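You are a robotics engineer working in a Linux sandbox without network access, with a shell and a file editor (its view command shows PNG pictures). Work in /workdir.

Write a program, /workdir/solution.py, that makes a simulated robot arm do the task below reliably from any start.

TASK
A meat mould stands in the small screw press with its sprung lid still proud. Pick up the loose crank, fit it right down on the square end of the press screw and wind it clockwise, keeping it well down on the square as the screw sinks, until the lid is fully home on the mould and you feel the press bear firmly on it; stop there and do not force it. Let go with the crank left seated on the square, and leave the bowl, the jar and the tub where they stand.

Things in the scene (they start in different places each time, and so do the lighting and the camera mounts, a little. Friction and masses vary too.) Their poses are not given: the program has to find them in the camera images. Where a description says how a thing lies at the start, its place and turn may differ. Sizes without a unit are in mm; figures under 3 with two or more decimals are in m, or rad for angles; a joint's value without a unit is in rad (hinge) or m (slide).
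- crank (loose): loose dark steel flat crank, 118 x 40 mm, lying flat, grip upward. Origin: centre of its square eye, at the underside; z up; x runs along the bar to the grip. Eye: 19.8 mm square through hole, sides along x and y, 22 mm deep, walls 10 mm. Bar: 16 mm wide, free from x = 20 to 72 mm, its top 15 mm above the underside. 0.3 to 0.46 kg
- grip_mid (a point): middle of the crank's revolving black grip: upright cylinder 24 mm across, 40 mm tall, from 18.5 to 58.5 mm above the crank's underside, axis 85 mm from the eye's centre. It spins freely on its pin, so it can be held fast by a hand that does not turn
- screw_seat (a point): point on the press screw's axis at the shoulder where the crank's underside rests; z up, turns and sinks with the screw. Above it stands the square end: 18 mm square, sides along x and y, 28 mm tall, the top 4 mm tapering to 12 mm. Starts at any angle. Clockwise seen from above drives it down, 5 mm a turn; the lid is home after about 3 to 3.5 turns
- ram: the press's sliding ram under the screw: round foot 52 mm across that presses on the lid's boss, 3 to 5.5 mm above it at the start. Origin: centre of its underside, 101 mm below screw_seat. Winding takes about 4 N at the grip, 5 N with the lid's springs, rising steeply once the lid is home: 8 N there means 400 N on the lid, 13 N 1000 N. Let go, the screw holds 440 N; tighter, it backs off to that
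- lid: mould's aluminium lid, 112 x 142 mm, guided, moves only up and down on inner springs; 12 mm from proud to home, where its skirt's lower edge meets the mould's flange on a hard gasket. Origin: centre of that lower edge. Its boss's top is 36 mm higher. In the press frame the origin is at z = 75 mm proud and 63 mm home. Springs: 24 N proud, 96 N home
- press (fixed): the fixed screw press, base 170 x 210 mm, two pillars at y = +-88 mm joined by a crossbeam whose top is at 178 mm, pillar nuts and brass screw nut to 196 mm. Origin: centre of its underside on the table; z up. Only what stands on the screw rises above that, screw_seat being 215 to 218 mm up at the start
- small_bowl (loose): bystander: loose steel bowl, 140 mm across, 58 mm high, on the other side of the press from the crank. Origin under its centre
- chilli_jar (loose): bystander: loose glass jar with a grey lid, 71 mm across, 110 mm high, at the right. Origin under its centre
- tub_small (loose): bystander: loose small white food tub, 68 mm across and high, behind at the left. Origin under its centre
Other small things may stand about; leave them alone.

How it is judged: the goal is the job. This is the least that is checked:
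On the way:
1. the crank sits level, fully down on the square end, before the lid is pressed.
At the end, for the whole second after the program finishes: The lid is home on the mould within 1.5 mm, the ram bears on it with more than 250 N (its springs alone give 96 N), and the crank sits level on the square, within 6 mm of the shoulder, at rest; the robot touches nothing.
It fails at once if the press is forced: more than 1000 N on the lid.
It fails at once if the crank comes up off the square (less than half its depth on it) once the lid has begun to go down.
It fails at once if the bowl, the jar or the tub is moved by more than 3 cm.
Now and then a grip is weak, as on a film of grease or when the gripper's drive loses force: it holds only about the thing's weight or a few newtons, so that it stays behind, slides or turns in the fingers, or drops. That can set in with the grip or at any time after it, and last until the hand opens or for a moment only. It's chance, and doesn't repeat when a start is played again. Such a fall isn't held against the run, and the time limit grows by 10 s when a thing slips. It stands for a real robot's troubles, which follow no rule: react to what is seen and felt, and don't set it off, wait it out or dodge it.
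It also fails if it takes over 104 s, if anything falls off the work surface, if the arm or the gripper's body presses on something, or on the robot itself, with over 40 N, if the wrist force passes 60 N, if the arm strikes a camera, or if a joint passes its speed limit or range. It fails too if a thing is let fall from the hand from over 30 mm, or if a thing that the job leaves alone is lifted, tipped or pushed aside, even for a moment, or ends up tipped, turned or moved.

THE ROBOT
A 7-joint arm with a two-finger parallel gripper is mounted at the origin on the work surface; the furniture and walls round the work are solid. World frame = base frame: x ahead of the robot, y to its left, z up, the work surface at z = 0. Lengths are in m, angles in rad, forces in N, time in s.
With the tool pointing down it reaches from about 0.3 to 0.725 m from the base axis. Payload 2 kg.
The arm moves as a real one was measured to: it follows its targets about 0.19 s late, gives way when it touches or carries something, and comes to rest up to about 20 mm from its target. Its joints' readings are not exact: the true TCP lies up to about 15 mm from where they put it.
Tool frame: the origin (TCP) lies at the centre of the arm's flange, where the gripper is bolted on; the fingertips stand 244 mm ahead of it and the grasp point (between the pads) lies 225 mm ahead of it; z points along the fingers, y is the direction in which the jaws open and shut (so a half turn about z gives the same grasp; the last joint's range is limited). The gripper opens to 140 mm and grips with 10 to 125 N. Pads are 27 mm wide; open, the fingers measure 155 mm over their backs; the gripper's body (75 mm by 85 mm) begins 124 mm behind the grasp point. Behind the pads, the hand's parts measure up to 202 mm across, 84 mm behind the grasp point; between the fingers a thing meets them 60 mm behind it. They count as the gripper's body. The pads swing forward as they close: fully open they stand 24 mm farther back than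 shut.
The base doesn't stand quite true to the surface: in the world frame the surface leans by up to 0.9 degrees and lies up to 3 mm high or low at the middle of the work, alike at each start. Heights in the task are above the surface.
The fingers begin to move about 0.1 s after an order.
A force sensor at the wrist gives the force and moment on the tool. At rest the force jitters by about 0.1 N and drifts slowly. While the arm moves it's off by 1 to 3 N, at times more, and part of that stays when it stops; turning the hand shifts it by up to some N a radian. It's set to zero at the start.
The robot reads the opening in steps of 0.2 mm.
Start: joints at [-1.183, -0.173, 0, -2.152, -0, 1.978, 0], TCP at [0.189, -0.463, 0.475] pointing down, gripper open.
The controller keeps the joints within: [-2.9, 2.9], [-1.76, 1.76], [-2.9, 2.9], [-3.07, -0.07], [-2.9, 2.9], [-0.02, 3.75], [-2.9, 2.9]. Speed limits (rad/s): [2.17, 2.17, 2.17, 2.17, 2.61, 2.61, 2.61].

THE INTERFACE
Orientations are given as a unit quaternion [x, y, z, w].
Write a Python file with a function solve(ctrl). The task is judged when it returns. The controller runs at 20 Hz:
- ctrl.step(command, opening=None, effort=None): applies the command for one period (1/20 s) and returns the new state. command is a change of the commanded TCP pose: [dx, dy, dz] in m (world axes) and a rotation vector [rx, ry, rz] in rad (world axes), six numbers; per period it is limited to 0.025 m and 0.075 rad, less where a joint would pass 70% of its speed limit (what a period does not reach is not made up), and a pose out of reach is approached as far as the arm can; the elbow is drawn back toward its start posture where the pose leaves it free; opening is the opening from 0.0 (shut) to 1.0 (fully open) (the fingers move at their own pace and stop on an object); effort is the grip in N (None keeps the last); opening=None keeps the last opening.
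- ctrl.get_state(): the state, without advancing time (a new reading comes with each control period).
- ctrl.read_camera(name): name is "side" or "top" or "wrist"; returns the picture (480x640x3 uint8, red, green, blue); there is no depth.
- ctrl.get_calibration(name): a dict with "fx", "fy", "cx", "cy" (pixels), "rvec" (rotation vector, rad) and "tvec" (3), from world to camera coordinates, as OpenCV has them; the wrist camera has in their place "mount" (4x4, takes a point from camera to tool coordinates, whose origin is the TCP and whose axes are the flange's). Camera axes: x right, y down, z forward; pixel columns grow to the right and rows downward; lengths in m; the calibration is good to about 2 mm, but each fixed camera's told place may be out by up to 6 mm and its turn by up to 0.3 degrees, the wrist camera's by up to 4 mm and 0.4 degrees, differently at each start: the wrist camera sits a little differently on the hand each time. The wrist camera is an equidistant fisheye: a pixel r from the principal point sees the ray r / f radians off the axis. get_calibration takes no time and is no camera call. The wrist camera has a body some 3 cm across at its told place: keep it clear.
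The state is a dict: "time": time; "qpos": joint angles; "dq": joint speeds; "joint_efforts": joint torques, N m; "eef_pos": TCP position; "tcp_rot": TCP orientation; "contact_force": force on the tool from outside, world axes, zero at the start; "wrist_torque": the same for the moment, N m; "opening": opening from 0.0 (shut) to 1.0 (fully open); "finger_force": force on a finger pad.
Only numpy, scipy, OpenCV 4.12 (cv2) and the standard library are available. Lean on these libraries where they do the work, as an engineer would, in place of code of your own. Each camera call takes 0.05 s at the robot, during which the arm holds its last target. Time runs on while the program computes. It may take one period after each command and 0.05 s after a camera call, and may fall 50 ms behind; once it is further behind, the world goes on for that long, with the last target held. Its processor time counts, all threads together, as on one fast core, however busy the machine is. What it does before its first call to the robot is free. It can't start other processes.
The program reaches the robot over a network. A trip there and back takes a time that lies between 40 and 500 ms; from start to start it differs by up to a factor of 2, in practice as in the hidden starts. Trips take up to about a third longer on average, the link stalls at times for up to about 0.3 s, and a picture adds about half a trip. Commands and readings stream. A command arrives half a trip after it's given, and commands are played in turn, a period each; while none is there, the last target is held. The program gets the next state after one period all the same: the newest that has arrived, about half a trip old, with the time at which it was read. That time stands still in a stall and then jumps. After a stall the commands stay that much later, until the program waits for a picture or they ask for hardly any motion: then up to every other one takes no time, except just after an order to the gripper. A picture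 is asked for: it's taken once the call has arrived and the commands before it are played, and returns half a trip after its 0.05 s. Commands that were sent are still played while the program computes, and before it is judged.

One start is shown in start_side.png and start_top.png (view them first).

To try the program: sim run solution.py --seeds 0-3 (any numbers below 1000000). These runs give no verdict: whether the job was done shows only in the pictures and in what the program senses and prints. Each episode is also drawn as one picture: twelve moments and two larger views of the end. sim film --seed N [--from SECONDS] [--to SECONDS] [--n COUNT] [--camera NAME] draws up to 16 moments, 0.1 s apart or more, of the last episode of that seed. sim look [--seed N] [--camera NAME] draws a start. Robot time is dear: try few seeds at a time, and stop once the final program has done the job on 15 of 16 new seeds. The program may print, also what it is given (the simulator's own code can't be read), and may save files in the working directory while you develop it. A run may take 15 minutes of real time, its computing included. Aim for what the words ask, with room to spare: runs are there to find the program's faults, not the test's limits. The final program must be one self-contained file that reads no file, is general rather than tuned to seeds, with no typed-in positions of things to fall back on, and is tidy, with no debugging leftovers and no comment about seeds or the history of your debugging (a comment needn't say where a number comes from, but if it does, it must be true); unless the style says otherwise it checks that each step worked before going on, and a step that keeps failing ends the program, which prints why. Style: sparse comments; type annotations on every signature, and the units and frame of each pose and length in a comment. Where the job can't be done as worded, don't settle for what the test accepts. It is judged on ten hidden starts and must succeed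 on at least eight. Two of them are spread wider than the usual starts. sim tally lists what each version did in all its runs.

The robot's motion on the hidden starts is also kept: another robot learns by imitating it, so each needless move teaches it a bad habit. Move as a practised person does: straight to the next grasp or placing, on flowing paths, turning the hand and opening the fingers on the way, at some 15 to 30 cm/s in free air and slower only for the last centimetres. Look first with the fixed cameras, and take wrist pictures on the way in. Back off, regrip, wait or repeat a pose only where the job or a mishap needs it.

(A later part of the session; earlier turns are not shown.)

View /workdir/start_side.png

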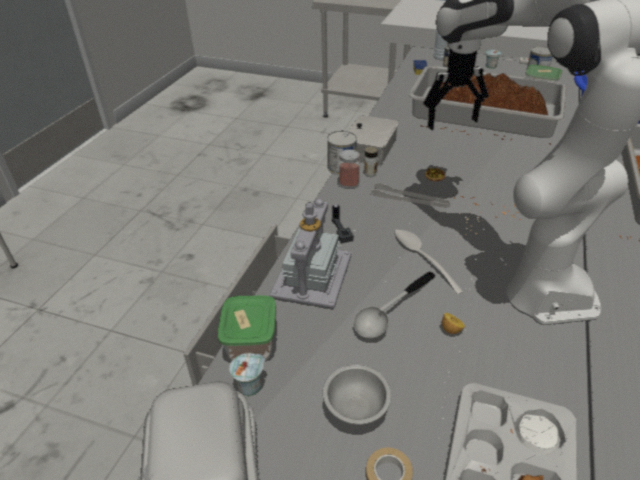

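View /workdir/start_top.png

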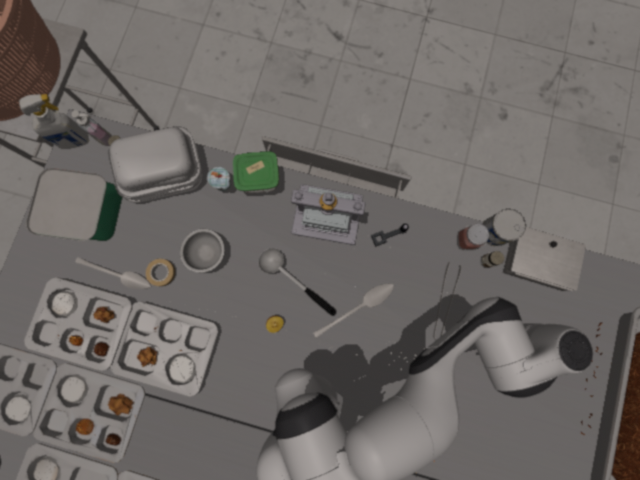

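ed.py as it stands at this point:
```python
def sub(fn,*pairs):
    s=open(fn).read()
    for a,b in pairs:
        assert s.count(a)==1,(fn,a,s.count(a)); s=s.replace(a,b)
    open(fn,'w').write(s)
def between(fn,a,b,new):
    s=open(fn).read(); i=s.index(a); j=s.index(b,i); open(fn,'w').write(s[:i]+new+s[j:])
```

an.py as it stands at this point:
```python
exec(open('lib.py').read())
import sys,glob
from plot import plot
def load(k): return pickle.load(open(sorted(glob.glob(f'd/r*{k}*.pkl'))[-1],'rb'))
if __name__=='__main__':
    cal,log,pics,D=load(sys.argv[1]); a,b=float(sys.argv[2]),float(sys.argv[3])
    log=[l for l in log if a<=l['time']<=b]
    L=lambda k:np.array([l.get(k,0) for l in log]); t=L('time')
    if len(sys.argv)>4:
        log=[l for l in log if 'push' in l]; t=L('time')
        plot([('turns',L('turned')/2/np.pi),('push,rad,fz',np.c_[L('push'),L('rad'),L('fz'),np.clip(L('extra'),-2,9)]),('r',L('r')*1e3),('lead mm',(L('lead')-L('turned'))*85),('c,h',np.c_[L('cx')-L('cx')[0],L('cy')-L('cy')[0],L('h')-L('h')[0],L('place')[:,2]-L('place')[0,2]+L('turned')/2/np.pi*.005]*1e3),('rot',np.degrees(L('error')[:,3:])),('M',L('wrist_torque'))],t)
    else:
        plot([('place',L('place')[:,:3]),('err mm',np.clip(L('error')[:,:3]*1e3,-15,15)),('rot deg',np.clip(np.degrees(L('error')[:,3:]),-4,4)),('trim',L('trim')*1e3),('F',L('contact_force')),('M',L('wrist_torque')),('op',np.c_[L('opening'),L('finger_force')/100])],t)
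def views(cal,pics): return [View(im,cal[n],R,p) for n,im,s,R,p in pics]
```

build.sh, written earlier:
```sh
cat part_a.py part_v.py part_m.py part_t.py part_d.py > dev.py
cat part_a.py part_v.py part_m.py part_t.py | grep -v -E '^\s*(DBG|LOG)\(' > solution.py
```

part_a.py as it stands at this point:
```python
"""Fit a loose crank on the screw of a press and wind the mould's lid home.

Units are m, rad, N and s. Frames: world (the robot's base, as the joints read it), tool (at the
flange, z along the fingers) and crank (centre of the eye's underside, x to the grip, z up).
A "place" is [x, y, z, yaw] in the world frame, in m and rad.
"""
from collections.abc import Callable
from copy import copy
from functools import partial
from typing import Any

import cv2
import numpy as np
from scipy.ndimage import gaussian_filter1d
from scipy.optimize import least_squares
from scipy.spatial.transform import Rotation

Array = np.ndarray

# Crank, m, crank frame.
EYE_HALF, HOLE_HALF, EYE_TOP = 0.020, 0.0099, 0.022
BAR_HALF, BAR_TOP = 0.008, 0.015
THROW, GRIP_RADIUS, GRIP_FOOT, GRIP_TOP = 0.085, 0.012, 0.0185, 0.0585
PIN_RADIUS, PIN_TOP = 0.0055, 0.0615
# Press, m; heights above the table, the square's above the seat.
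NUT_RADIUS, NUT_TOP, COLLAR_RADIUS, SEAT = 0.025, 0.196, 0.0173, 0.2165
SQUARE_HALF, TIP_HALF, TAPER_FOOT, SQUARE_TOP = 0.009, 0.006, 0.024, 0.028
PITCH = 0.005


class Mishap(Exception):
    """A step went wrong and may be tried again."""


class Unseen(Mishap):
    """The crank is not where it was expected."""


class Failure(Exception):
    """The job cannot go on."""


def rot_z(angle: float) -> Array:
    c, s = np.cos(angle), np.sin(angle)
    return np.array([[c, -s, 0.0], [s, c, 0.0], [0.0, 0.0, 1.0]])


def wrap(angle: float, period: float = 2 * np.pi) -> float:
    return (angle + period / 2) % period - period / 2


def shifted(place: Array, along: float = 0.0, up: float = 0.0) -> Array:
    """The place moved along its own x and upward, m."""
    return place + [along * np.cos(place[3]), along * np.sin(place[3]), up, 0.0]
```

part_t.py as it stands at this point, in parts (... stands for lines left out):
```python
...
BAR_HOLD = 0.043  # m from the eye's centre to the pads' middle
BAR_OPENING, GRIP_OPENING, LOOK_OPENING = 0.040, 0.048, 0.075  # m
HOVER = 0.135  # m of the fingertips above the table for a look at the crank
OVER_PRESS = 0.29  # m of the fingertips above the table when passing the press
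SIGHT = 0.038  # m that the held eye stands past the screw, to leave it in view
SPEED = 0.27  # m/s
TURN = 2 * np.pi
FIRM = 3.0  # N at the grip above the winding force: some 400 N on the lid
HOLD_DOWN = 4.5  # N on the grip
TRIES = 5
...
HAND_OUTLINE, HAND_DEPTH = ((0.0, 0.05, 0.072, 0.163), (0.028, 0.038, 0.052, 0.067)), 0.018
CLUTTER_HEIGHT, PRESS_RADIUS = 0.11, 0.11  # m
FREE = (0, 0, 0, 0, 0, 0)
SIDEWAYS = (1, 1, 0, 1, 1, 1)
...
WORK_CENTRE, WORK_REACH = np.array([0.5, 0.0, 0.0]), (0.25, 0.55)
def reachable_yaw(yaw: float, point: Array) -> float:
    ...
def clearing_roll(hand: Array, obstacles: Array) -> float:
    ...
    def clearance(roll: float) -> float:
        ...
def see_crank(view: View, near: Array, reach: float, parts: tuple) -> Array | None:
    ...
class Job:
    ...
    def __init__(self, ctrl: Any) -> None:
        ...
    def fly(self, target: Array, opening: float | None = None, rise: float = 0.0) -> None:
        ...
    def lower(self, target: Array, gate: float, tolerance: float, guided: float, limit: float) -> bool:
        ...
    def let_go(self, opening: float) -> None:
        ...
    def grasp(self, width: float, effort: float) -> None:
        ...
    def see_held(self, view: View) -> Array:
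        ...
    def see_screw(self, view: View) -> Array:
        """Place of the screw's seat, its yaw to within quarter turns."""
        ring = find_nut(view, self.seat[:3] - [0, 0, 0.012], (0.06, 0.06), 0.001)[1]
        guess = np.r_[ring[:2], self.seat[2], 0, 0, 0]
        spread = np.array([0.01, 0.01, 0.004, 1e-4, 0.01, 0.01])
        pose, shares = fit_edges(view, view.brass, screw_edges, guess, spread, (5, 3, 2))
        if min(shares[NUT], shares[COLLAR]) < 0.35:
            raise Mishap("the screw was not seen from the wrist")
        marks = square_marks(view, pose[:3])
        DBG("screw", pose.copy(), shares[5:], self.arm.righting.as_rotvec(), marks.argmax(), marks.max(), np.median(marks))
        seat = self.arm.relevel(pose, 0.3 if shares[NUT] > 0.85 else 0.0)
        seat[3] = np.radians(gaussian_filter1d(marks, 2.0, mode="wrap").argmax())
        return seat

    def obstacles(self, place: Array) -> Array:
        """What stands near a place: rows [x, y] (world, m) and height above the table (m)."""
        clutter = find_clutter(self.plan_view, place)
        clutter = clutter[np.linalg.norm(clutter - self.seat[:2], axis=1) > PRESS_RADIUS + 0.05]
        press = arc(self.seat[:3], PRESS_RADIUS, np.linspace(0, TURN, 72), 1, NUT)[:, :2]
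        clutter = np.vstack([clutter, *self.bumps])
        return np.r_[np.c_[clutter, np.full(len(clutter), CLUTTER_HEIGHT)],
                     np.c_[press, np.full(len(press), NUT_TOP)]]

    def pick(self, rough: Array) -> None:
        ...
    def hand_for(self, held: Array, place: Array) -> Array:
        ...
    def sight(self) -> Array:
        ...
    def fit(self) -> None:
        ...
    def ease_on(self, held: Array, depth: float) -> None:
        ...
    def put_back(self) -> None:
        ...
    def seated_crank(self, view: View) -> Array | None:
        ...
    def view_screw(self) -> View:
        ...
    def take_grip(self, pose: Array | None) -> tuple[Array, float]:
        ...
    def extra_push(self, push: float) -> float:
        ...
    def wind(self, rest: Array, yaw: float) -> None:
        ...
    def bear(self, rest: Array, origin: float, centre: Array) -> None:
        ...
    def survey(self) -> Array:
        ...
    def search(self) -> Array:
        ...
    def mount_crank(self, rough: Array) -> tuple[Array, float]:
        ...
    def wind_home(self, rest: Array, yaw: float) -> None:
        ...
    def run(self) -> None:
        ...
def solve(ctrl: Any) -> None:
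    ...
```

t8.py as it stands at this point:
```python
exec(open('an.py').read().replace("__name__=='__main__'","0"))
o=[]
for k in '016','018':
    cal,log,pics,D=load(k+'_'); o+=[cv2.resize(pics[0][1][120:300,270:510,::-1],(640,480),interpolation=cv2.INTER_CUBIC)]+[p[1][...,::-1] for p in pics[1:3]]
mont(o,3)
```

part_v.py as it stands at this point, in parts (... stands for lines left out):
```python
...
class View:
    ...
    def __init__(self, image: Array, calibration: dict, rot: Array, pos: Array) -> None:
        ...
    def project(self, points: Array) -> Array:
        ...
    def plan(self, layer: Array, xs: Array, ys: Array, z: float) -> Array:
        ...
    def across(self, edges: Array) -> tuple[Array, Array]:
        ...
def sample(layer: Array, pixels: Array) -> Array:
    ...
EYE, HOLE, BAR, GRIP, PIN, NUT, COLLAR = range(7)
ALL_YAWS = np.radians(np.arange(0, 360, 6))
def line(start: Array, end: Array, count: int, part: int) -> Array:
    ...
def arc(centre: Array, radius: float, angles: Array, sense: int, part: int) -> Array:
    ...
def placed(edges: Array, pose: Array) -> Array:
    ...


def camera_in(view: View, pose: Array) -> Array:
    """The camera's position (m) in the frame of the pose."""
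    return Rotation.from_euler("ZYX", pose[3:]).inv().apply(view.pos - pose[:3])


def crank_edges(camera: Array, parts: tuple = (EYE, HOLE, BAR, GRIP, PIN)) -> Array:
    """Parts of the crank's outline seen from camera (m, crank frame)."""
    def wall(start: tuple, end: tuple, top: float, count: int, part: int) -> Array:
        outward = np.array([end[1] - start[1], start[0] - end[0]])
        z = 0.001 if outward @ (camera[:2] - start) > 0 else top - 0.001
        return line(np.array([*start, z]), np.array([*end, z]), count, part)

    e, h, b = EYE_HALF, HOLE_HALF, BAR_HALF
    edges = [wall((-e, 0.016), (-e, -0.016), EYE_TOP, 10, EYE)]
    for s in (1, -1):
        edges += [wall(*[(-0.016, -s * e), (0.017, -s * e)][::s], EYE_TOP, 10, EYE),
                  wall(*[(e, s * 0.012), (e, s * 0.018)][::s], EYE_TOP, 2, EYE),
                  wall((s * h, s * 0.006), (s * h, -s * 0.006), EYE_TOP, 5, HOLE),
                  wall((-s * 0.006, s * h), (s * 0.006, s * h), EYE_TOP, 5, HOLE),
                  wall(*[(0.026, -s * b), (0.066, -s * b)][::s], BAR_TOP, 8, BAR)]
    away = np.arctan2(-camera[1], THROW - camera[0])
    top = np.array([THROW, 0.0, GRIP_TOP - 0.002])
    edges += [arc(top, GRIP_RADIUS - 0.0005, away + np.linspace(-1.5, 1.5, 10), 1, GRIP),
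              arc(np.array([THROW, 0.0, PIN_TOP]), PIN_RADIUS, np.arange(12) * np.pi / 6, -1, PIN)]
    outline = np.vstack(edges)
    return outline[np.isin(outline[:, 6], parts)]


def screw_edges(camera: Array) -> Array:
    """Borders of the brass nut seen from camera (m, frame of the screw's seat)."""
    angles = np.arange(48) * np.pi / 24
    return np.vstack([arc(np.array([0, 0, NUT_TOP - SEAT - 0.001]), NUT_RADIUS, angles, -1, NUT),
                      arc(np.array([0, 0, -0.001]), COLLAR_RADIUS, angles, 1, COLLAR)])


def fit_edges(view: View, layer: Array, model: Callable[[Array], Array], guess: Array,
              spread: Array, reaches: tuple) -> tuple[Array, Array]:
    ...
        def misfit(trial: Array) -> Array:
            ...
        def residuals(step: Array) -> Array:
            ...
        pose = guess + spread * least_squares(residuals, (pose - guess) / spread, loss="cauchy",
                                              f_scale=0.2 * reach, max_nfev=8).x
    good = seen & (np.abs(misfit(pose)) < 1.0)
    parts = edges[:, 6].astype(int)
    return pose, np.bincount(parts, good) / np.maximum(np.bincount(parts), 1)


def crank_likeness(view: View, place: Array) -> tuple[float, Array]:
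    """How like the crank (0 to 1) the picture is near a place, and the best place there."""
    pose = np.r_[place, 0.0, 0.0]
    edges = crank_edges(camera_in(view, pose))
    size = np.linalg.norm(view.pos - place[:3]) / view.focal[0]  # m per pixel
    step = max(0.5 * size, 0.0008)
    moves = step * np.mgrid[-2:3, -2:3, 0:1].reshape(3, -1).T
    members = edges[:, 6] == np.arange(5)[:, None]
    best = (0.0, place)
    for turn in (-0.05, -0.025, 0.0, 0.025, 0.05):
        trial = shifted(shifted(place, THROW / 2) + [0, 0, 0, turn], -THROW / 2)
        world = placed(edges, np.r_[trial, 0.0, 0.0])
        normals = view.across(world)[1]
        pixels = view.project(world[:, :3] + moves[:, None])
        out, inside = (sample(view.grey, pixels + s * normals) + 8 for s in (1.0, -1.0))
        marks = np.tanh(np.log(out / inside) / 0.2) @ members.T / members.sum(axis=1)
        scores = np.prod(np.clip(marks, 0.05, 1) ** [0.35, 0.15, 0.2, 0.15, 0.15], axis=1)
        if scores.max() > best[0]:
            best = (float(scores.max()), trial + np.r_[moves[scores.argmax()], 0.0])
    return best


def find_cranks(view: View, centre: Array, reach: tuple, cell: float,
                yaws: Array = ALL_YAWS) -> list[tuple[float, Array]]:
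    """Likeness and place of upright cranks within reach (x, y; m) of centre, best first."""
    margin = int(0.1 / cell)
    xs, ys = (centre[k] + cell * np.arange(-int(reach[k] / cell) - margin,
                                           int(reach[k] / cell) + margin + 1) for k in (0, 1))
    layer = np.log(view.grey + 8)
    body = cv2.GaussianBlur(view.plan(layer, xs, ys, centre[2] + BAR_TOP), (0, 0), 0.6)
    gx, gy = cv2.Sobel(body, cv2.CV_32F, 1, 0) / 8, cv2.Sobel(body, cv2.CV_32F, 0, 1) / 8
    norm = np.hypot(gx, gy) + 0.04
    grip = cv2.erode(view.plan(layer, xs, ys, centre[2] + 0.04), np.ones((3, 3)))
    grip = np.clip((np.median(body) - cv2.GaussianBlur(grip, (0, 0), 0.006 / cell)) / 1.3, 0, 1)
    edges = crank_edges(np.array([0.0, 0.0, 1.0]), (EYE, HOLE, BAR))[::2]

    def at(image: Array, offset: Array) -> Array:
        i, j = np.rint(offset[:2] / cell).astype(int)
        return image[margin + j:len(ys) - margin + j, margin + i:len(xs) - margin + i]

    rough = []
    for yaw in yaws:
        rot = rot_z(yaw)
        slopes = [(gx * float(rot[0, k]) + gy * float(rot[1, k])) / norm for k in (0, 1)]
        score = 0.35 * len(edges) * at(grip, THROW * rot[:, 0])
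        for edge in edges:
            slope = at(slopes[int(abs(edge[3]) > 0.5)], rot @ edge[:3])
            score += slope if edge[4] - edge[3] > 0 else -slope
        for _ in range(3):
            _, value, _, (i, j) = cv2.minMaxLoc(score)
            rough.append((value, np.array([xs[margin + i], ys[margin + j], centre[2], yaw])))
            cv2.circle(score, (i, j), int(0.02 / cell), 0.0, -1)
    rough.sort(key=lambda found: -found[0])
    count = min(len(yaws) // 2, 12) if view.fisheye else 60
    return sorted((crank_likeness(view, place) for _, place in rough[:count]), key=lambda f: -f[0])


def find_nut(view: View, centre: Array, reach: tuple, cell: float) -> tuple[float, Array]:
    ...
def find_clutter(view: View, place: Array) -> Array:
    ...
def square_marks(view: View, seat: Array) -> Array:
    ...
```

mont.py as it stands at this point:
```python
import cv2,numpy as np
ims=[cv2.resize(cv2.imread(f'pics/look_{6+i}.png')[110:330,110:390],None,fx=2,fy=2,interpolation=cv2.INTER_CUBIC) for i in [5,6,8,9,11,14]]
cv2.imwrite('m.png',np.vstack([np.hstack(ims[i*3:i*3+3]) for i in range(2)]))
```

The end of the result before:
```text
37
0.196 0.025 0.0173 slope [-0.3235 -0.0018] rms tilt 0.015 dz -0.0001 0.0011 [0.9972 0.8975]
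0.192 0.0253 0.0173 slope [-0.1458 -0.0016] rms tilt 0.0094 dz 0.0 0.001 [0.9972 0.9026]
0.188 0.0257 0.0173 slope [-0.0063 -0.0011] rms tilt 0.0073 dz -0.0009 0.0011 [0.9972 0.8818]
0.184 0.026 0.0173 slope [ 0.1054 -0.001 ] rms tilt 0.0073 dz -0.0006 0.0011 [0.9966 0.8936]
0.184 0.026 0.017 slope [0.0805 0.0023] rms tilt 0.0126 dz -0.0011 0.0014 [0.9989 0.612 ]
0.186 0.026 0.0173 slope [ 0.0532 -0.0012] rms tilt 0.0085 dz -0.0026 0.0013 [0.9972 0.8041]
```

```bash
cd /workdir; python3 - <<'E'
from ed import *
sub('part_a.py',("NUT_RADIUS, NUT_TOP, COLLAR_RADIUS, SEAT = 0.025, 0.196, 0.0173, 0.2165","PRESS_TOP, NUT_RADIUS, NUT_TOP, COLLAR_RADIUS, SEAT = 0.196, 0.0256, 0.188, 0.0173, 0.2165"))
sub('part_t.py',("np.full(len(press), NUT_TOP)","np.full(len(press), PRESS_TOP)"),("self.seat[:3] - [0, 0, 0.012]","self.seat[:3] - [0, 0, 0.02]"))
E
cat > part_f.py <<'E'

import json
_F={'n':0,'done':set(),'job':None}
def _key(): return '%04d'%(abs(_A[0].calibration['top']['tvec'].sum())*1e6%1e4)
_FA=json.load(open('faults.json'))
def _once(n):
    if n in _FA.get(_key(),[]) and n not in _F['done']: _F['done'].add(n); DBG('FAULT',n); return True
_ji=Job.__init__
def ji(s,c): _F['job']=s; _ji(s,c)
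Job.__init__=ji
def cstep(s,cmd,opening=None,effort=None):
    a=_A[0]; j=_F['job']; bar=0<a.least_opening<.01
    if bar and a.place[2]>.12 and _once('carry'): _F['n']=4
    if bar and a.place[2]>.25 and _once('high'): _F['n']=4
    if bar and np.linalg.norm(a.place[:2]-j.seat[:2])<.05 and a.place[2]>.2 and a.place[2]<.262 and _once('over'): _F['n']=4
    if j.turned>8 and _once('wind'): _F['n']=10
    if j.turned>18.5 and j.pushes and j.extra_push(j.pushes[-1][1])>1.5 and _once('end'): _F['n']=10
    if _F['n']:
        _F['n']-=1; opening=(.25 if bar else .4) if _F['n'] else 0.
    return s.c.step(cmd,opening=opening,effort=effort)
_C.step=cstep
_sight=Job.sight
def sight(s):
    h=_sight(s); _F['k']=_F.get('k',0)+1
    if _F['k']==2:
        if _once('yaw'): s.seat[3]+=.45
        if _once('xy'): s.seat[1]+=.007
        if _once('held'): raise Mishap('injected')
    return h
Job.sight=sight
E
echo 'cat dev.py part_f.py > fault.py' >> build.sh
echo '{"3178":["carry"],"4536":["wind","end"],"8973":["yaw"],"4475":["xy"],"2996":["held"],"1451":["high"]}' > faults.json
sh build.sh; sim run fault.py --seeds 0,3,5,100,104,106 | grep -v -E "final|done|firm |held|screw \["
```

```text
seed 0: ran (22.07 s, 4.53 s of it while the program computed)
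  peaks (forces smoothed over 0.04 s; joint_speed as a share of its limit): {'wrist_N': 6.97, 'joint_speed': 0.53}
  printed:
    0.0 survey [ 0.558 -0.026  0.2    0.   ] 0.9232 [ 0.4955 -0.3134  0.      6.0987]
    4.42 crank [ 0.4904 -0.3185  0.0127  6.0874 -0.0053 -0.0147] [1. 1. 1. 0. 1.]
    7.27 touch True [ 0.5314 -0.327   0.0111 -0.1905] [ 0.5324 -0.3254  0.0128 -0.1957] 0.0
    7.91 grasp 0.0114 80.8971
    8.96 FAULT carry
    Trying again: the crank slipped out of the fingers
    10.78 crank [ 0.7854 -0.1401  0.0124 -0.2464 -0.0117  0.0044] [0.5294 0.65   0.5    0.     0.6667]
    10.78 crank [ 0.749  -0.1382  0.0249 -0.2407  0.0398 -0.0957] [0.5588 0.7    0.625  0.     0.5833]
    10.78 crank [ 0.7343 -0.1371  0.0307 -0.1322  0.1615  0.0101] [0.7059 0.65   0.5625 0.     0.5   ]
    10.78 crank [ 0.7416 -0.1376  0.0402  6.0495  0.0414 -0.0571] [0.6471 0.7    0.375  0.     0.6667]
    10.78 crank [ 0.7279 -0.137   0.0676  3.197  -0.0714 -0.0244] [0.6471 0.6    0.625  0.     0.1667]
    10.78 crank [ 0.6819 -0.2767  0.0188  5.6538  0.0009 -0.0028] [0.4706 0.5    0.375  0.     0.75  ]
    13.55 crank [ 0.7804 -0.0892  0.0119  0.1119  0.028   0.0043] [0.1471 0.2    0.25   0.     0.6667]
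    13.55 crank [ 0.771  -0.0916  0.0406  0.1141  0.2252  0.0271] [0.0588 0.25   0.25   0.     0.75  ]
    13.55 crank [ 0.7775 -0.0948  0.0183  0.1951  0.1127 -0.0072] [0.0882 0.2    0.3125 0.     0.5833]
    13.55 crank [ 0.6894 -0.1363  0.0108  3.9237 -0.013   0.0496] [0.1176 0.15   0.0625 0.     0.6667]
    13.55 crank [ 0.6901 -0.1304  0.0193  4.1339  0.0029  0.0241] [0.1765 0.1    0.1875 0.     0.25  ]
    13.55 crank [ 0.6917 -0.1298  0.0346  4.1332  0.0024  0.0378] [0.1471 0.1    0.1875 0.     0.25  ]
    Trying again: the crank was not seen lying flat from the wrist
    15.09 crank [ 0.8742 -0.1065  0.0054 -0.1911  0.0022  0.0012] [0.3235 0.65   0.5    0.     0.6667]
    15.09 crank [ 0.8675 -0.1065  0.0207 -0.1797 -0.0088 -0.0092] [0.4118 0.4    0.4375 0.     0.4167]
    15.09 crank [ 0.865  -0.2244  0.0046 -0.0884 -0.0054  0.002 ] [0.5588 0.65   0.375  0.     0.4167]
    15.09 crank [ 0.8752 -0.1064  0.005   6.0777 -0.0226 -0.0057] [0.2941 0.7    0.5    0.     0.75  ]
    15.09 crank [ 0.8762 -0.1067  0.0013  6.098   0.0038 -0.0565] [0.3824 0.7    0.5    0.     0.9167]
    15.09 crank [ 0.8956 -0.1028  0.0158  3.3143  0.006  -0.0834] [0.6471 0.55   0.5    0.     0.3333]
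    15.09 search top 0.4285 [ 0.5854 -0.0231  0.      0.05  ]
    15.09 search side 0.3502 [0.6538 0.4258 0.     2.0397]
    19.98 search top 0.4187 [0.3116 0.0168 0.     4.3185]
    19.98 search side 0.3494 [0.6538 0.4258 0.     2.0397]
    Stopped: the crank is not to be seen lying flat on the table
    d/r029_3178.pkl
seed 3: ran (56.89 s, 2.76 s of it while the program computed)
  peaks (forces smoothed over 0.04 s; joint_speed as a share of its limit): {'wrist_N': 13.04, 'joint_speed': 0.34}
  printed:
    0.0 survey [ 0.522 -0.034  0.2    0.   ] 0.9275 [ 0.5703 -0.2726  0.      4.5529]
    4.06 crank [ 0.5656 -0.2737  0.0123  4.5083 -0.019  -0.0105] [0.9706 0.95   1.     0.     1.    ]
    7.06 touch True [ 0.558  -0.3144  0.0114 -1.781 ] [ 0.5581 -0.3144  0.0125 -1.7749] 0.0
    7.71 grasp 0.0114 80.7756
    15.6 seated [ 0.5178 -0.0754  0.2262 -1.796 ] [ 0.5169 -0.0765  0.2278 -1.793 ]
    17.5 crank [ 0.5266 -0.0297  0.2278 -1.7956  0.0477 -0.0058] [0.7647 0.     0.9375 0.     1.    ]
    18.01 grasp 0.0207 58.996
    23.26 FAULT wind
    Taking the grip again: the grip slid in the fingers
    26.69 crank [  0.5251  -0.0292   0.2123 -10.8152  -0.0007  -0.1033] [0.2647 0.     0.1875 0.     0.1667]
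    26.69 crank [  0.5234  -0.029    0.2166 -10.8274   0.015   -0.0088] [0.2941 0.     0.1875 0.     0.1667]
    26.69 crank [  0.5235  -0.0288   0.2164 -10.8212  -0.0005   0.0032] [0.2941 0.     0.1875 0.     0.0833]
    26.69 crank [ 0.5264 -0.0297  0.2216  2.491   0.0697  0.0025] [0.7941 0.     1.     0.     1.    ]
    30.89 grasp 0.0207 57.8095
    43.3 FAULT end
    44.03 bear 3.31 -0.3818 -5.911
    Taking the grip again: the press did not hold the crank back
    46.86 crank [  0.5243  -0.0325   0.2109 -22.2205   0.0019   0.2359] [0.6471 0.     0.375  0.     0.0833]
    46.86 crank [  0.5249  -0.0329   0.2078 -22.2121   0.0568   0.2595] [0.6471 0.     0.4375 0.     0.25  ]
    46.86 crank [  0.5242  -0.0328   0.2046 -22.2074   0.002    0.2496] [0.7059 0.     0.5625 0.     0.0833]
    46.86 crank [ 0.5256 -0.0292  0.2127  2.9692  0.0801  0.0037] [0.9412 0.     1.     0.     1.    ]
    50.74 grasp 0.021 57.6625
    52.3 bear 3.2692 10.0078 4.4898
    The press bears firmly after 3.27 turns.
    d/r031_4536.pkl
seed 5: ran (52.49 s, 2.9 s of it while the program computed)
  peaks (forces smoothed over 0.04 s; joint_speed as a share of its limit): {'wrist_N': 12.2, 'joint_speed': 0.41}
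  printed:
    0.0 survey [0.562 0.038 0.2   0.   ] 0.9437 [0.5017 0.309  0.     2.8274]
    6.41 crank [ 0.5123  0.3155  0.0041  2.8398  0.028  -0.0085] [0.9118 0.85   1.     0.     1.    ]
    9.43 touch True [0.4696 0.3271 0.0059 2.8464] [0.4685 0.3283 0.0038 2.8398] 0.0
    10.13 grasp 0.0114 81.104
    14.41 FAULT yaw
    21.02 seated [0.5615 0.0751 0.2485 1.7352] [0.5528 0.0742 0.2267 1.9045]
    27.94 seated [0.5739 0.0752 0.2249 1.4448] [0.5729 0.0745 0.226  1.448 ]
    29.93 crank [ 0.5674  0.0327  0.2216  1.4551  0.0489 -0.0054] [1.     0.     0.8125 0.     1.    ]
    30.6 grasp 0.021 59.0125
    47.21 bear 3.0676 9.3648 3.6608
    The press bears firmly after 3.07 turns.
    d/r030_8973.pkl
seed 100: ran (52.36 s, 1.0 s of it while the program computed)
  peaks (forces smoothed over 0.04 s; joint_speed as a share of its limit): {'wrist_N': 11.86, 'joint_speed': 0.41}
  printed:
    0.0 survey [0.564 0.004 0.2   0.   ] 0.826 [0.5292 0.3944 0.     2.643 ]
    5.19 crank [ 0.5436  0.4129  0.0063  2.6627  0.0083 -0.0069] [1.     0.95   0.9375 0.     1.    ]
    8.27 touch True [0.5061 0.4327 0.0063 2.6578] [0.5045 0.4325 0.0061 2.6627] 0.0
    8.91 grasp 0.0114 80.9706
    13.53 FAULT xy
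    19.83 seated [0.6    0.0475 0.2543 0.7527] [0.5936 0.0515 0.2269 0.9151]
    26.18 seated [0.5948 0.043  0.2264 0.9174] [0.5935 0.0434 0.2272 0.9165]
    28.27 crank [0.5708 0.011  0.2268 0.9237 0.0965 0.0032] [0.8824 0.     1.     0.     1.    ]
    28.8 grasp 0.021 59.0104
    47.06 bear 3.269 9.5414 4.056
    The press bears firmly after 3.27 turns.
    d/r032_4475.pkl
seed 104: ran (55.11 s, 0.9 s of it while the program computed)
  peaks (forces smoothed over 0.04 s; joint_speed as a share of its limit): {'wrist_N': 10.89, 'joint_speed': 0.36}
  printed:
    0.0 survey [0.558 0.026 0.2   0.   ] 0.907 [0.4099 0.3763 0.     0.3939]
    4.83 crank [ 0.4278  0.3829  0.0033  0.3721 -0.0031  0.0092] [1.     0.75   0.9375 0.     1.    ]
    7.7 touch True [0.4682 0.3968 0.0056 0.36  ] [0.4679 0.3976 0.0034 0.3721] 0.0
    8.31 grasp 0.0114 80.9696
    Trying again: injected
    19.21 crank [ 0.4285  0.3802  0.0033  0.3712 -0.0064  0.0147] [1.  0.7 1.  0.  1. ]
    22.23 touch True [0.4686 0.394  0.0057 0.3768] [0.4685 0.3943 0.0034 0.3712] 0.0
    22.88 grasp 0.0114 80.7588
    30.93 seated [0.6129 0.0325 0.2256 0.2235] [0.6119 0.0335 0.2273 0.224 ]
    32.84 crank [ 0.5706  0.0213  0.2268  0.2281  0.0902 -0.005 ] [1. 0. 1. 0. 1.]
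    33.37 grasp 0.021 58.9771
    49.76 bear 3.1446 9.3869 3.533
    The press bears firmly after 3.14 turns.
    d/r034_2996.pkl
seed 106: ran (19.43 s, 1.76 s of it while the program computed)
  peaks (forces smoothed over 0.04 s; joint_speed as a share of its limit): {'wrist_N': 8.78, 'joint_speed': 0.35}
  printed:
    0.0 survey [ 0.572 -0.058  0.2    0.   ] 0.8584 [0.4994 0.2455 0.     0.758 ]
    4.99 crank [ 0.5073  0.2545  0.0063  0.7142 -0.0131 -0.0041] [1. 1. 1. 0. 1.]
    7.86 touch True [0.5387 0.2818 0.0064 0.7092] [0.5386 0.2821 0.0064 0.7142] 0.0
    8.46 grasp 0.0114 80.9481
    10.11 FAULT high
    Trying again: the crank slipped out of the fingers
    12.05 crank [ 0.5715 -0.0573  0.2342  0.8394  0.0007  0.0012] [0.3529 0.     0.125  0.     0.3333]
    12.05 crank [ 0.5715 -0.0581  0.2203  0.959  -0.001   0.0013] [0.3824 0.     0.1875 0.     0.    ]
    12.05 crank [ 0.5724 -0.0578  0.2364  1.06    0.0008  0.0038] [0.3824 0.     0.0625 0.     0.25  ]
    12.05 crank [ 0.5683 -0.0636  0.2464  1.152  -0.0014  0.033 ] [0.3824 0.     0.     0.     0.25  ]
    12.05 crank [ 0.5686 -0.0642  0.241   1.1288 -0.0012 -0.0057] [0.3824 0.     0.0625 0.     0.1667]
    12.05 crank [ 0.5714 -0.0565  0.2381  4.4604  0.0028 -0.0025] [0.3824 0.     0.125  0.     0.25  ]
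    12.05 on screw None [ 0.572  -0.058   0.2229  0.7142]
    13.05 crank [ 0.6785  0.0891  0.0047  0.8594  0.001  -0.0355] [0.3235 0.1    0.5    0.     0.1667]
    13.05 crank [ 0.6737  0.082   0.0319  0.8778 -0.0045 -0.0013] [0.3529 0.     0.5    0.     0.0833]
    13.05 crank [0.676  0.0865 0.0147 0.8562 0.0021 0.0013] [0.3235 0.05   0.5    0.     0.    ]
    13.05 crank [0.6785 0.0903 0.0013 0.846  0.0022 0.001 ] [0.3529 0.05   0.5    0.     0.    ]
    13.05 crank [ 0.6717  0.0794  0.0418  0.884  -0.0058  0.0025] [0.3824 0.05   0.5    0.     0.0833]
    13.05 crank [ 0.6801  0.0932 -0.0082  0.8331 -0.0009 -0.0059] [0.3235 0.     0.5    0.     0.0833]
    13.05 search top 0.4822 [0.557  0.207  0.     3.5605]
    13.05 search side 0.4814 [ 0.7267 -0.5152  0.      4.1341]
    17.42 search top 0.4074 [ 0.2806 -0.0621  0.      1.2066]
    17.42 search side 0.3061 [0.5617 0.2485 0.     1.7005]
    Stopped: the crank is not to be seen lying flat on the table
    d/r033_1451.pkl
seed 0 drawn, picture: /workdir/pics/film_37_0.png
seed 3 drawn, picture: /workdir/pics/film_37_3.png
seed 5 drawn, picture: /workdir/pics/film_37_5.png
seed 100 drawn, picture: /workdir/pics/film_37_100.png
seed 104 drawn, picture: /workdir/pics/film_37_104.png
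seed 106 drawn, picture: /workdir/pics/film_37_106.png
6 run
```

```bash
cd /workdir; cat > t8.py <<'E'
exec(open('an.py').read().replace("__name__=='__main__'","0"))
o=[]
for k in '029','033':
    cal,log,pics,D=load(k+'_'); print([p[0] for p in pics])
    w=[p for p in pics if p[0]=='wrist']
    o+=[w[1 if k=='029' else 2][1][...,::-1]]+[cv2.resize(p[1][120:330,200:480,::-1],(640,480),interpolation=cv2.INTER_CUBIC) for p in pics[-2:]]
mont(o,3)
E
python3 t8.py; python3 an.py 031_ 40 54
```

View /workdir/m.png

View /workdir/p.png

```text
['top', 'wrist', 'wrist', 'wrist', 'wrist', 'top', 'side', 'top', 'side']
['top', 'wrist', 'wrist', 'wrist', 'top', 'side', 'top', 'side']
```

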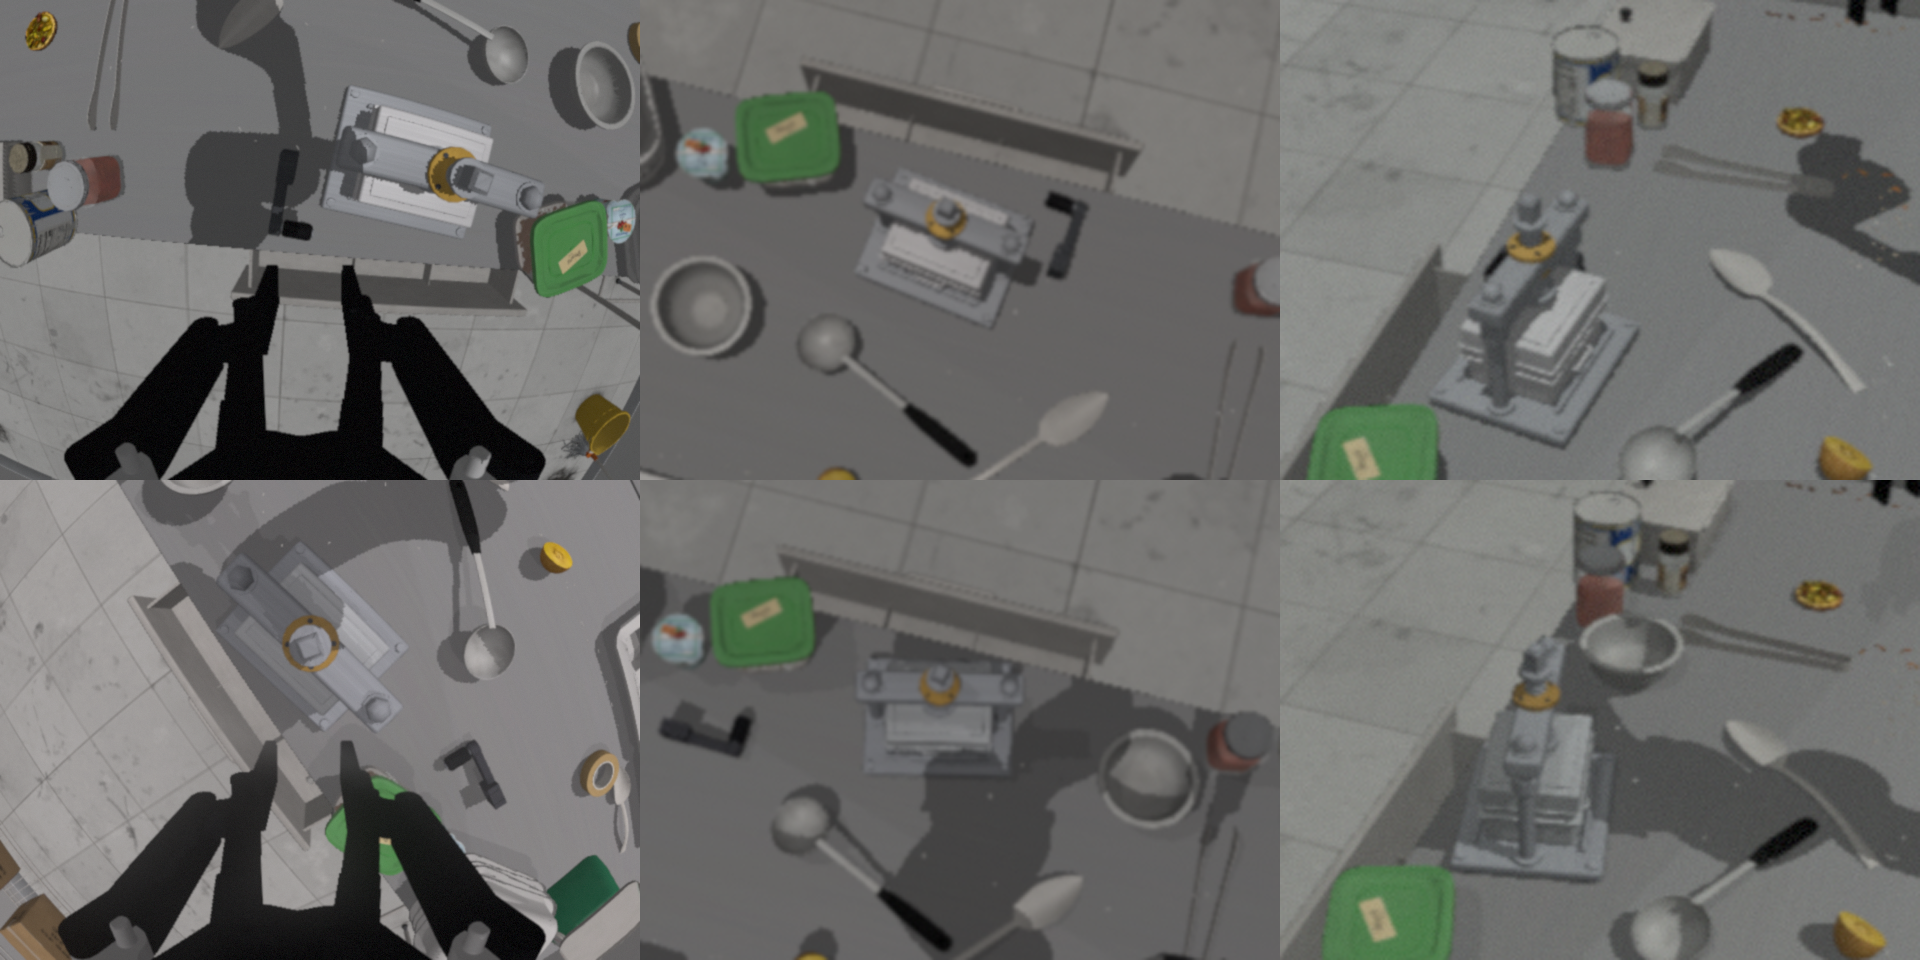

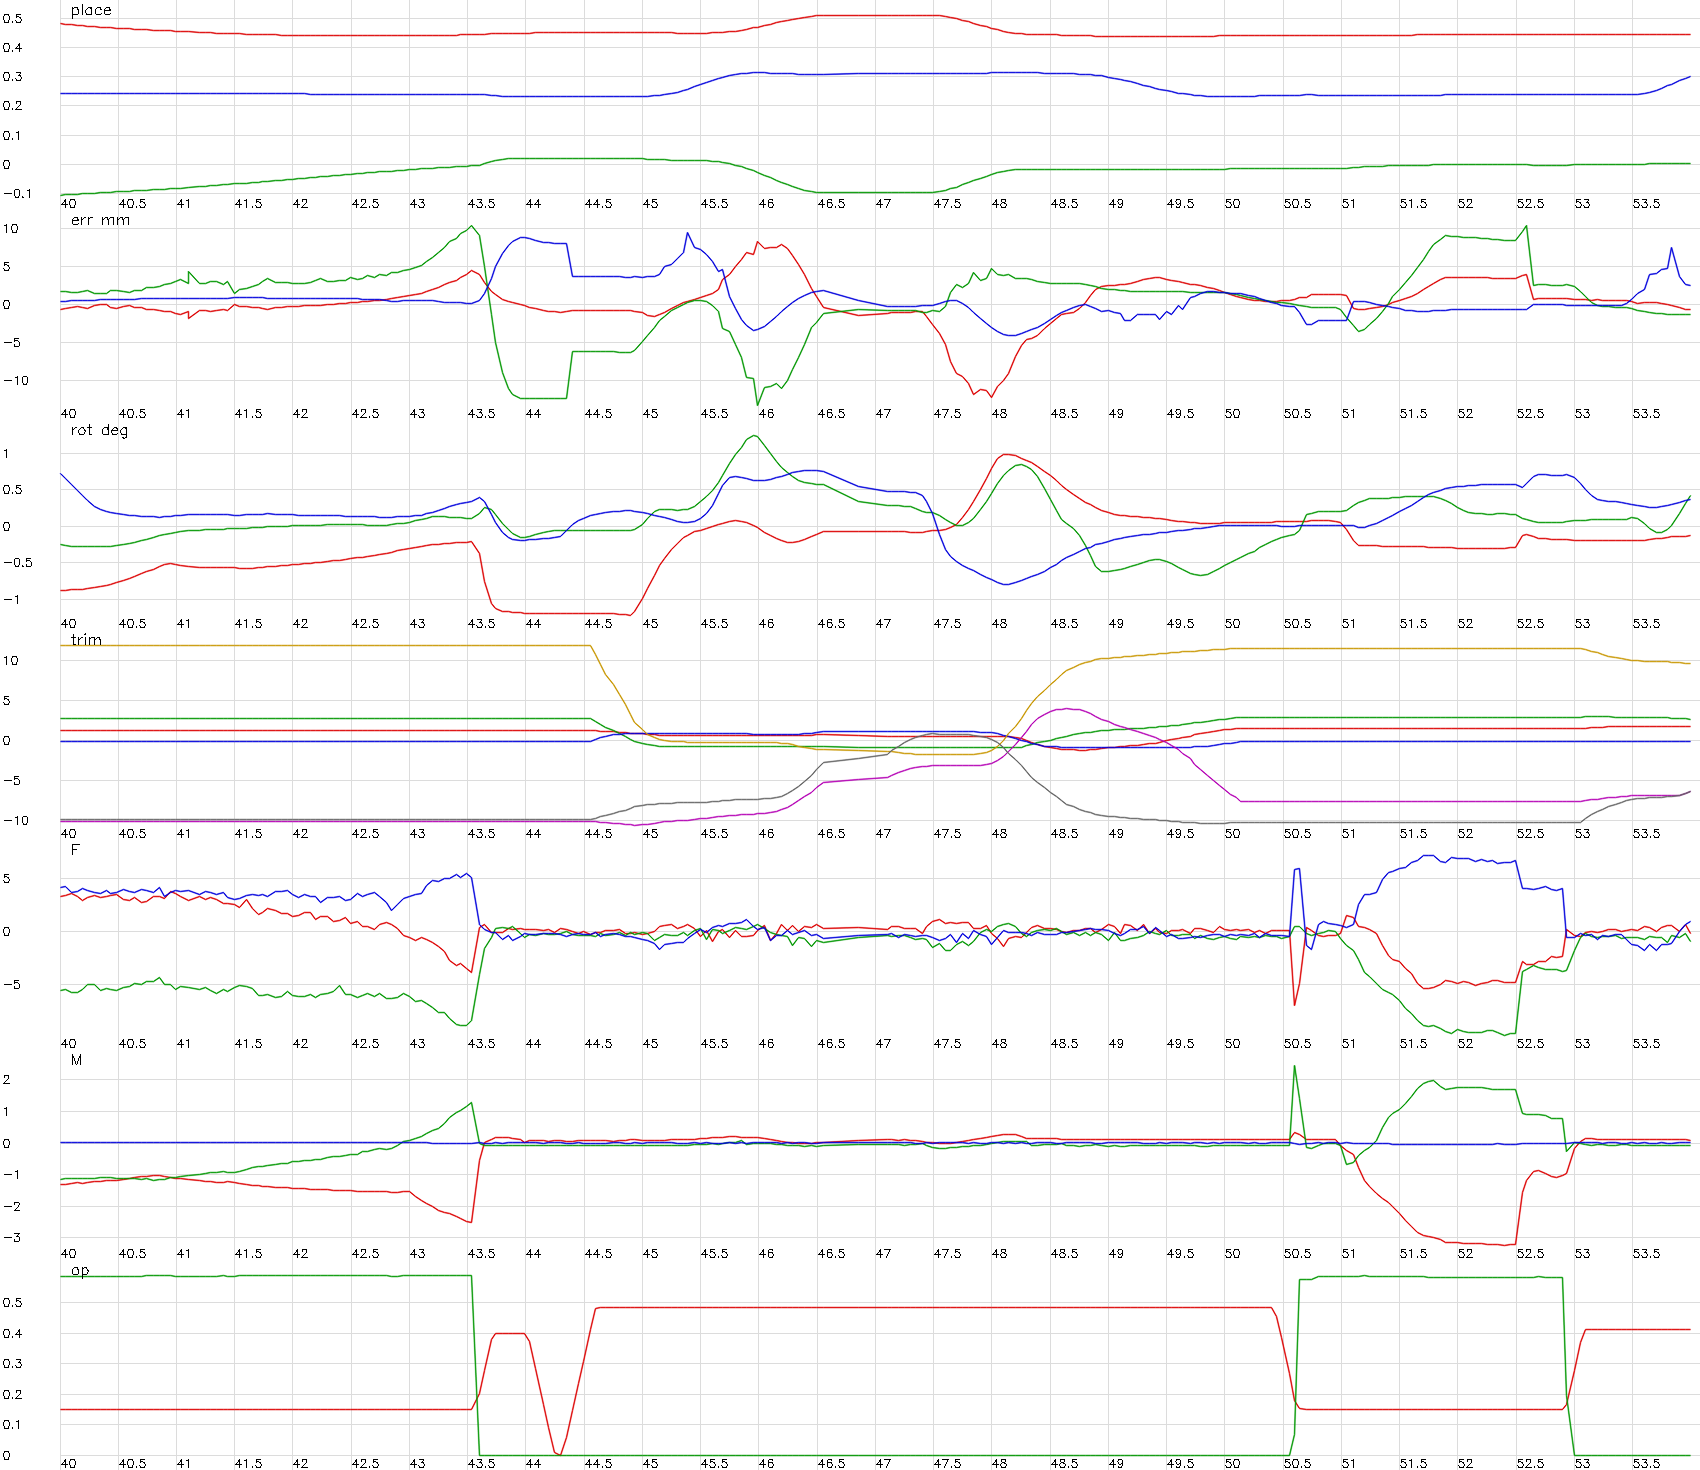

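```bash
cd /workdir; python3 - <<'E'
from ed import *
between('part_v.py','def crank_edges(','def screw_edges(','''def wall(camera: Array, start: tuple, end: tuple, heights: tuple, count: int, part: int) -> Array:
    """Outline of an upright wall (m): its foot if it faces the camera, else its top."""
    outward = np.array([end[1] - start[1], start[0] - end[0]])
    z = heights[0] + 0.001 if outward @ (camera[:2] - start) > 0 else heights[1] - 0.001
    return line(np.array([*start, z]), np.array([*end, z]), count, part)


def crank_edges(camera: Array, parts: tuple = (EYE, HOLE, BAR, GRIP, PIN)) -> Array:
    """Parts of the crank's outline seen from camera (m, crank frame)."""
    e, h, b, eye, bar = EYE_HALF, HOLE_HALF, BAR_HALF, (0, EYE_TOP), (0, BAR_TOP)
    edges = [wall(camera, (-e, 0.016), (-e, -0.016), eye, 10, EYE)]
    for s in (1, -1):
        edges += [wall(camera, *[(-0.016, -s * e), (0.017, -s * e)][::s], eye, 10, EYE),
                  wall(camera, *[(e, s * 0.012), (e, s * 0.018)][::s], eye, 2, EYE),
                  wall(camera, (s * h, s * 0.006), (s * h, -s * 0.006), eye, 5, HOLE),
                  wall(camera, (-s * 0.006, s * h), (s * 0.006, s * h), eye, 5, HOLE),
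                  wall(camera, *[(0.026, -s * b), (0.066, -s * b)][::s], bar, 8, BAR)]
    away = np.arctan2(-camera[1], THROW - camera[0]) + np.linspace(-1.5, 1.5, 10)
    edges += [arc(np.array([THROW, 0, GRIP_TOP - 0.002]), GRIP_RADIUS - 0.0005, away, 1, GRIP),
              arc(np.array([THROW, 0, PIN_TOP]), PIN_RADIUS, np.arange(12) * np.pi / 6, -1, PIN)]
    outline = np.vstack(edges)
    return outline[np.isin(outline[:, 6], parts)]


def fallen_edges(camera: Array, side: int) -> Array:
    """Outline of the crank lying on its side, seen from camera (m).

    The frame has x along the bar and z up from the table; the grip points to y times side.
    """
    camera = camera * [1, side, 1]
    e, eye, bar, grip = EYE_HALF, (0, 2 * EYE_HALF), (0.009, 0.025), (0.011, 0.013)
    near, far = THROW - GRIP_RADIUS, THROW + GRIP_RADIUS
    edges = np.vstack([wall(camera, (-0.017, 0), (0.017, 0), eye, 8, EYE),
                       wall(camera, (0.017, EYE_TOP), (-0.017, EYE_TOP), eye, 8, EYE),
                       wall(camera, (-e, 0.019), (-e, 0.003), eye, 6, EYE),
                       wall(camera, (0.026, 0.001), (0.07, 0.001), bar, 8, BAR),
                       wall(camera, (0.066, BAR_TOP), (0.026, BAR_TOP), bar, 8, BAR),
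                       wall(camera, (far, 0.022), (far, 0.054), grip, 8, GRIP),
                       wall(camera, (0.092, GRIP_TOP), (0.078, GRIP_TOP), (0.004, 0.02), 4, GRIP),
                       wall(camera, (near, 0.054), (near, 0.024), grip, 8, GRIP)])
    return edges * [1, side, 1, side, 1, 1, 1]


def crank_model(side: int) -> Callable[[Array], Array]:
    """The outline of a crank that stands flat (side 0) or lies as for fallen_edges."""
    return partial(fallen_edges, side=side) if side else crank_edges


''')
sub('part_v.py',
("def crank_likeness(view: View, place: Array)","def crank_likeness(view: View, place: Array, side: int)"),
("    edges = crank_edges(camera_in(view, pose))\n","    edges = crank_model(side)(camera_in(view, pose))\n"),
("    members = edges[:, 6] == np.arange(5)[:, None]\n","    parts = np.unique(edges[:, 6]).astype(int)\n    members, weights = edges[:, 6] == parts[:, None], np.array([7, 3, 4, 3, 3])[parts]\n"),
("** [0.35, 0.15, 0.2, 0.15, 0.15], axis=1)","** (weights / weights.sum()), axis=1)"),
("reach: tuple, cell: float,\n                yaws","reach: tuple, cell: float, side: int = 0,\n                yaws"),
("of upright cranks within","of cranks within"),
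("centre[2] + 0.04), np.ones","centre[2] + (0.012 if side else 0.04)), np.ones"),
("    margin = int(0.1 / cell)","    margin = int(0.12 / cell)"),
("    edges = crank_edges(np.array([0.0, 0.0, 1.0]), (EYE, HOLE, BAR))[::2]","    edges = crank_model(side)(np.array([0.0, 0.0, 1.0]))\n    edges = edges[edges[:, 6] <= (GRIP if side else BAR)][::2]"),
("at(grip, THROW * rot[:, 0])","at(grip, rot @ [THROW, 0.04 * side, 0])"),
("    return sorted((crank_likeness(view, place) for _, place in rough[:count]), key=lambda f: -f[0])","    return sorted((crank_likeness(view, place, side) for _, place in rough[:count]),\n                  key=lambda found: -found[0])"),
)
E
cat > t12.py <<'E'
exec(open('an.py').read().replace("__name__=='__main__'","0"))
o=[]
for k,wi in ('029',2),('033',3):
    cal,log,pics,D=load(k+'_'); V=views(cal,pics)
    F=[(*find_cranks(V[-2],np.array([.5,0,0]),(.25,.55),.003,s)[0],s) for s in (0,1,-1)]; print(F)
    _,p,s=max(F,key=lambda f:f[0]); P=np.r_[p,0,0]; E=placed(fallen_edges(camera_in(V[-2],P),s),P); o.append(draw(pics[-2][1],V[-2],E,V[-2].project(E[:,:3]).mean(0),30,450,2))
    v=V[wi]; f=find_cranks(v,p+[0,0,.01,0],(.04,.04),.002,s)[0]; P,sh=fit_edges(v,v.grey,crank_model(s),np.r_[f[1],0,0],np.array([.01,.01,.003,.1,.002,.002]),(4,2)); print(f,P,sh)
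    E=placed(fallen_edges(camera_in(v,P),s),P); o.append(draw(pics[wi][1],v,E,v.project(E[:,:3]).mean(0),60,450,2.5))
mont(o,4)
cal,log,pics=pickle.load(open('d/e1.pkl','rb')); R=[]
for i in range(0,160,3):
    im=cv2.imread(f'pics/look_{6+i}.png')[...,::-1].copy(); v=mkview(cal,'top',im,None)
    R.append([find_cranks(v,np.array([.5,0,0]),(.25,.55),.003,s)[0][0] for s in (0,1,-1)])
R=np.array(R); print(np.c_[R[:,0],R[:,1:].max(1)].round(2).T)
E
python3 t12.py
```

View /workdir/m.png

```text
[(0.4187080759648779, array([0.3116, 0.0168, 0.    , 4.3185]), 0), (0.9705489550006813, array([ 0.5333, -0.203 ,  0.    ,  5.944 ]), 1), (0.6373669553743806, array([ 0.5929, -0.2276,  0.    ,  2.6977]), -1)]
(0.9563791786776376, array([ 0.5269, -0.2012,  0.01  ,  5.8893])) [ 0.5265 -0.2009  0.0147  5.8911 -0.     -0.0003] [0.9545 0.     1.     1.    ]
[(0.40742345325849777, array([ 0.2806, -0.0621,  0.    ,  1.2066]), 0), (0.9267685328585158, array([0.5437, 0.3128, 0.    , 4.4529]), 1), (0.7425976037230158, array([ 0.2623, -0.0428,  0.    ,  0.758 ]), -1)]
(0.9344486744368612, array([0.5527, 0.3191, 0.01  , 4.4232])) [ 0.5532  0.3178  0.0117  4.4107  0.0004 -0.0001] [1.  0.  1.  0.6]
[[0.92 0.92 0.89 0.9  0.74 0.88 0.93 0.87 0.94 0.92 0.84 0.83 0.8  0.79 0.82 0.82 0.89 0.9  0.81 0.93 0.81 0.87 0.8  0.9  0.9  0.94 0.86 0.89 0.95 0.8  0.77 0.84 0.87
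  0.87 0.89 0.9  0.91 0.63 0.91 0.86 0.93 0.8  0.87 0.79 0.86 0.71 0.86 0.84 0.85 0.87 0.93 0.82 0.83 0.9 ]
 [0.72 0.68 0.68 0.68 0.77 0.64 0.66 0.77 0.74 0.74 0.7  0.76 0.66 0.88 0.64 0.78 0.67 0.8  0.66 0.7  0.62 0.66 0.72 0.8  0.67 0.78 0.7  0.7  0.66 0.7  0.76 0.79 0.71
  0.75 0.71 0.8  0.8  0.8  0.72 0.8  0.72 0.8  0.69 0.64 0.78 0.74 0.67 0.71 0.73 0.76 0.7  0.66 0.72 0.67]]
```

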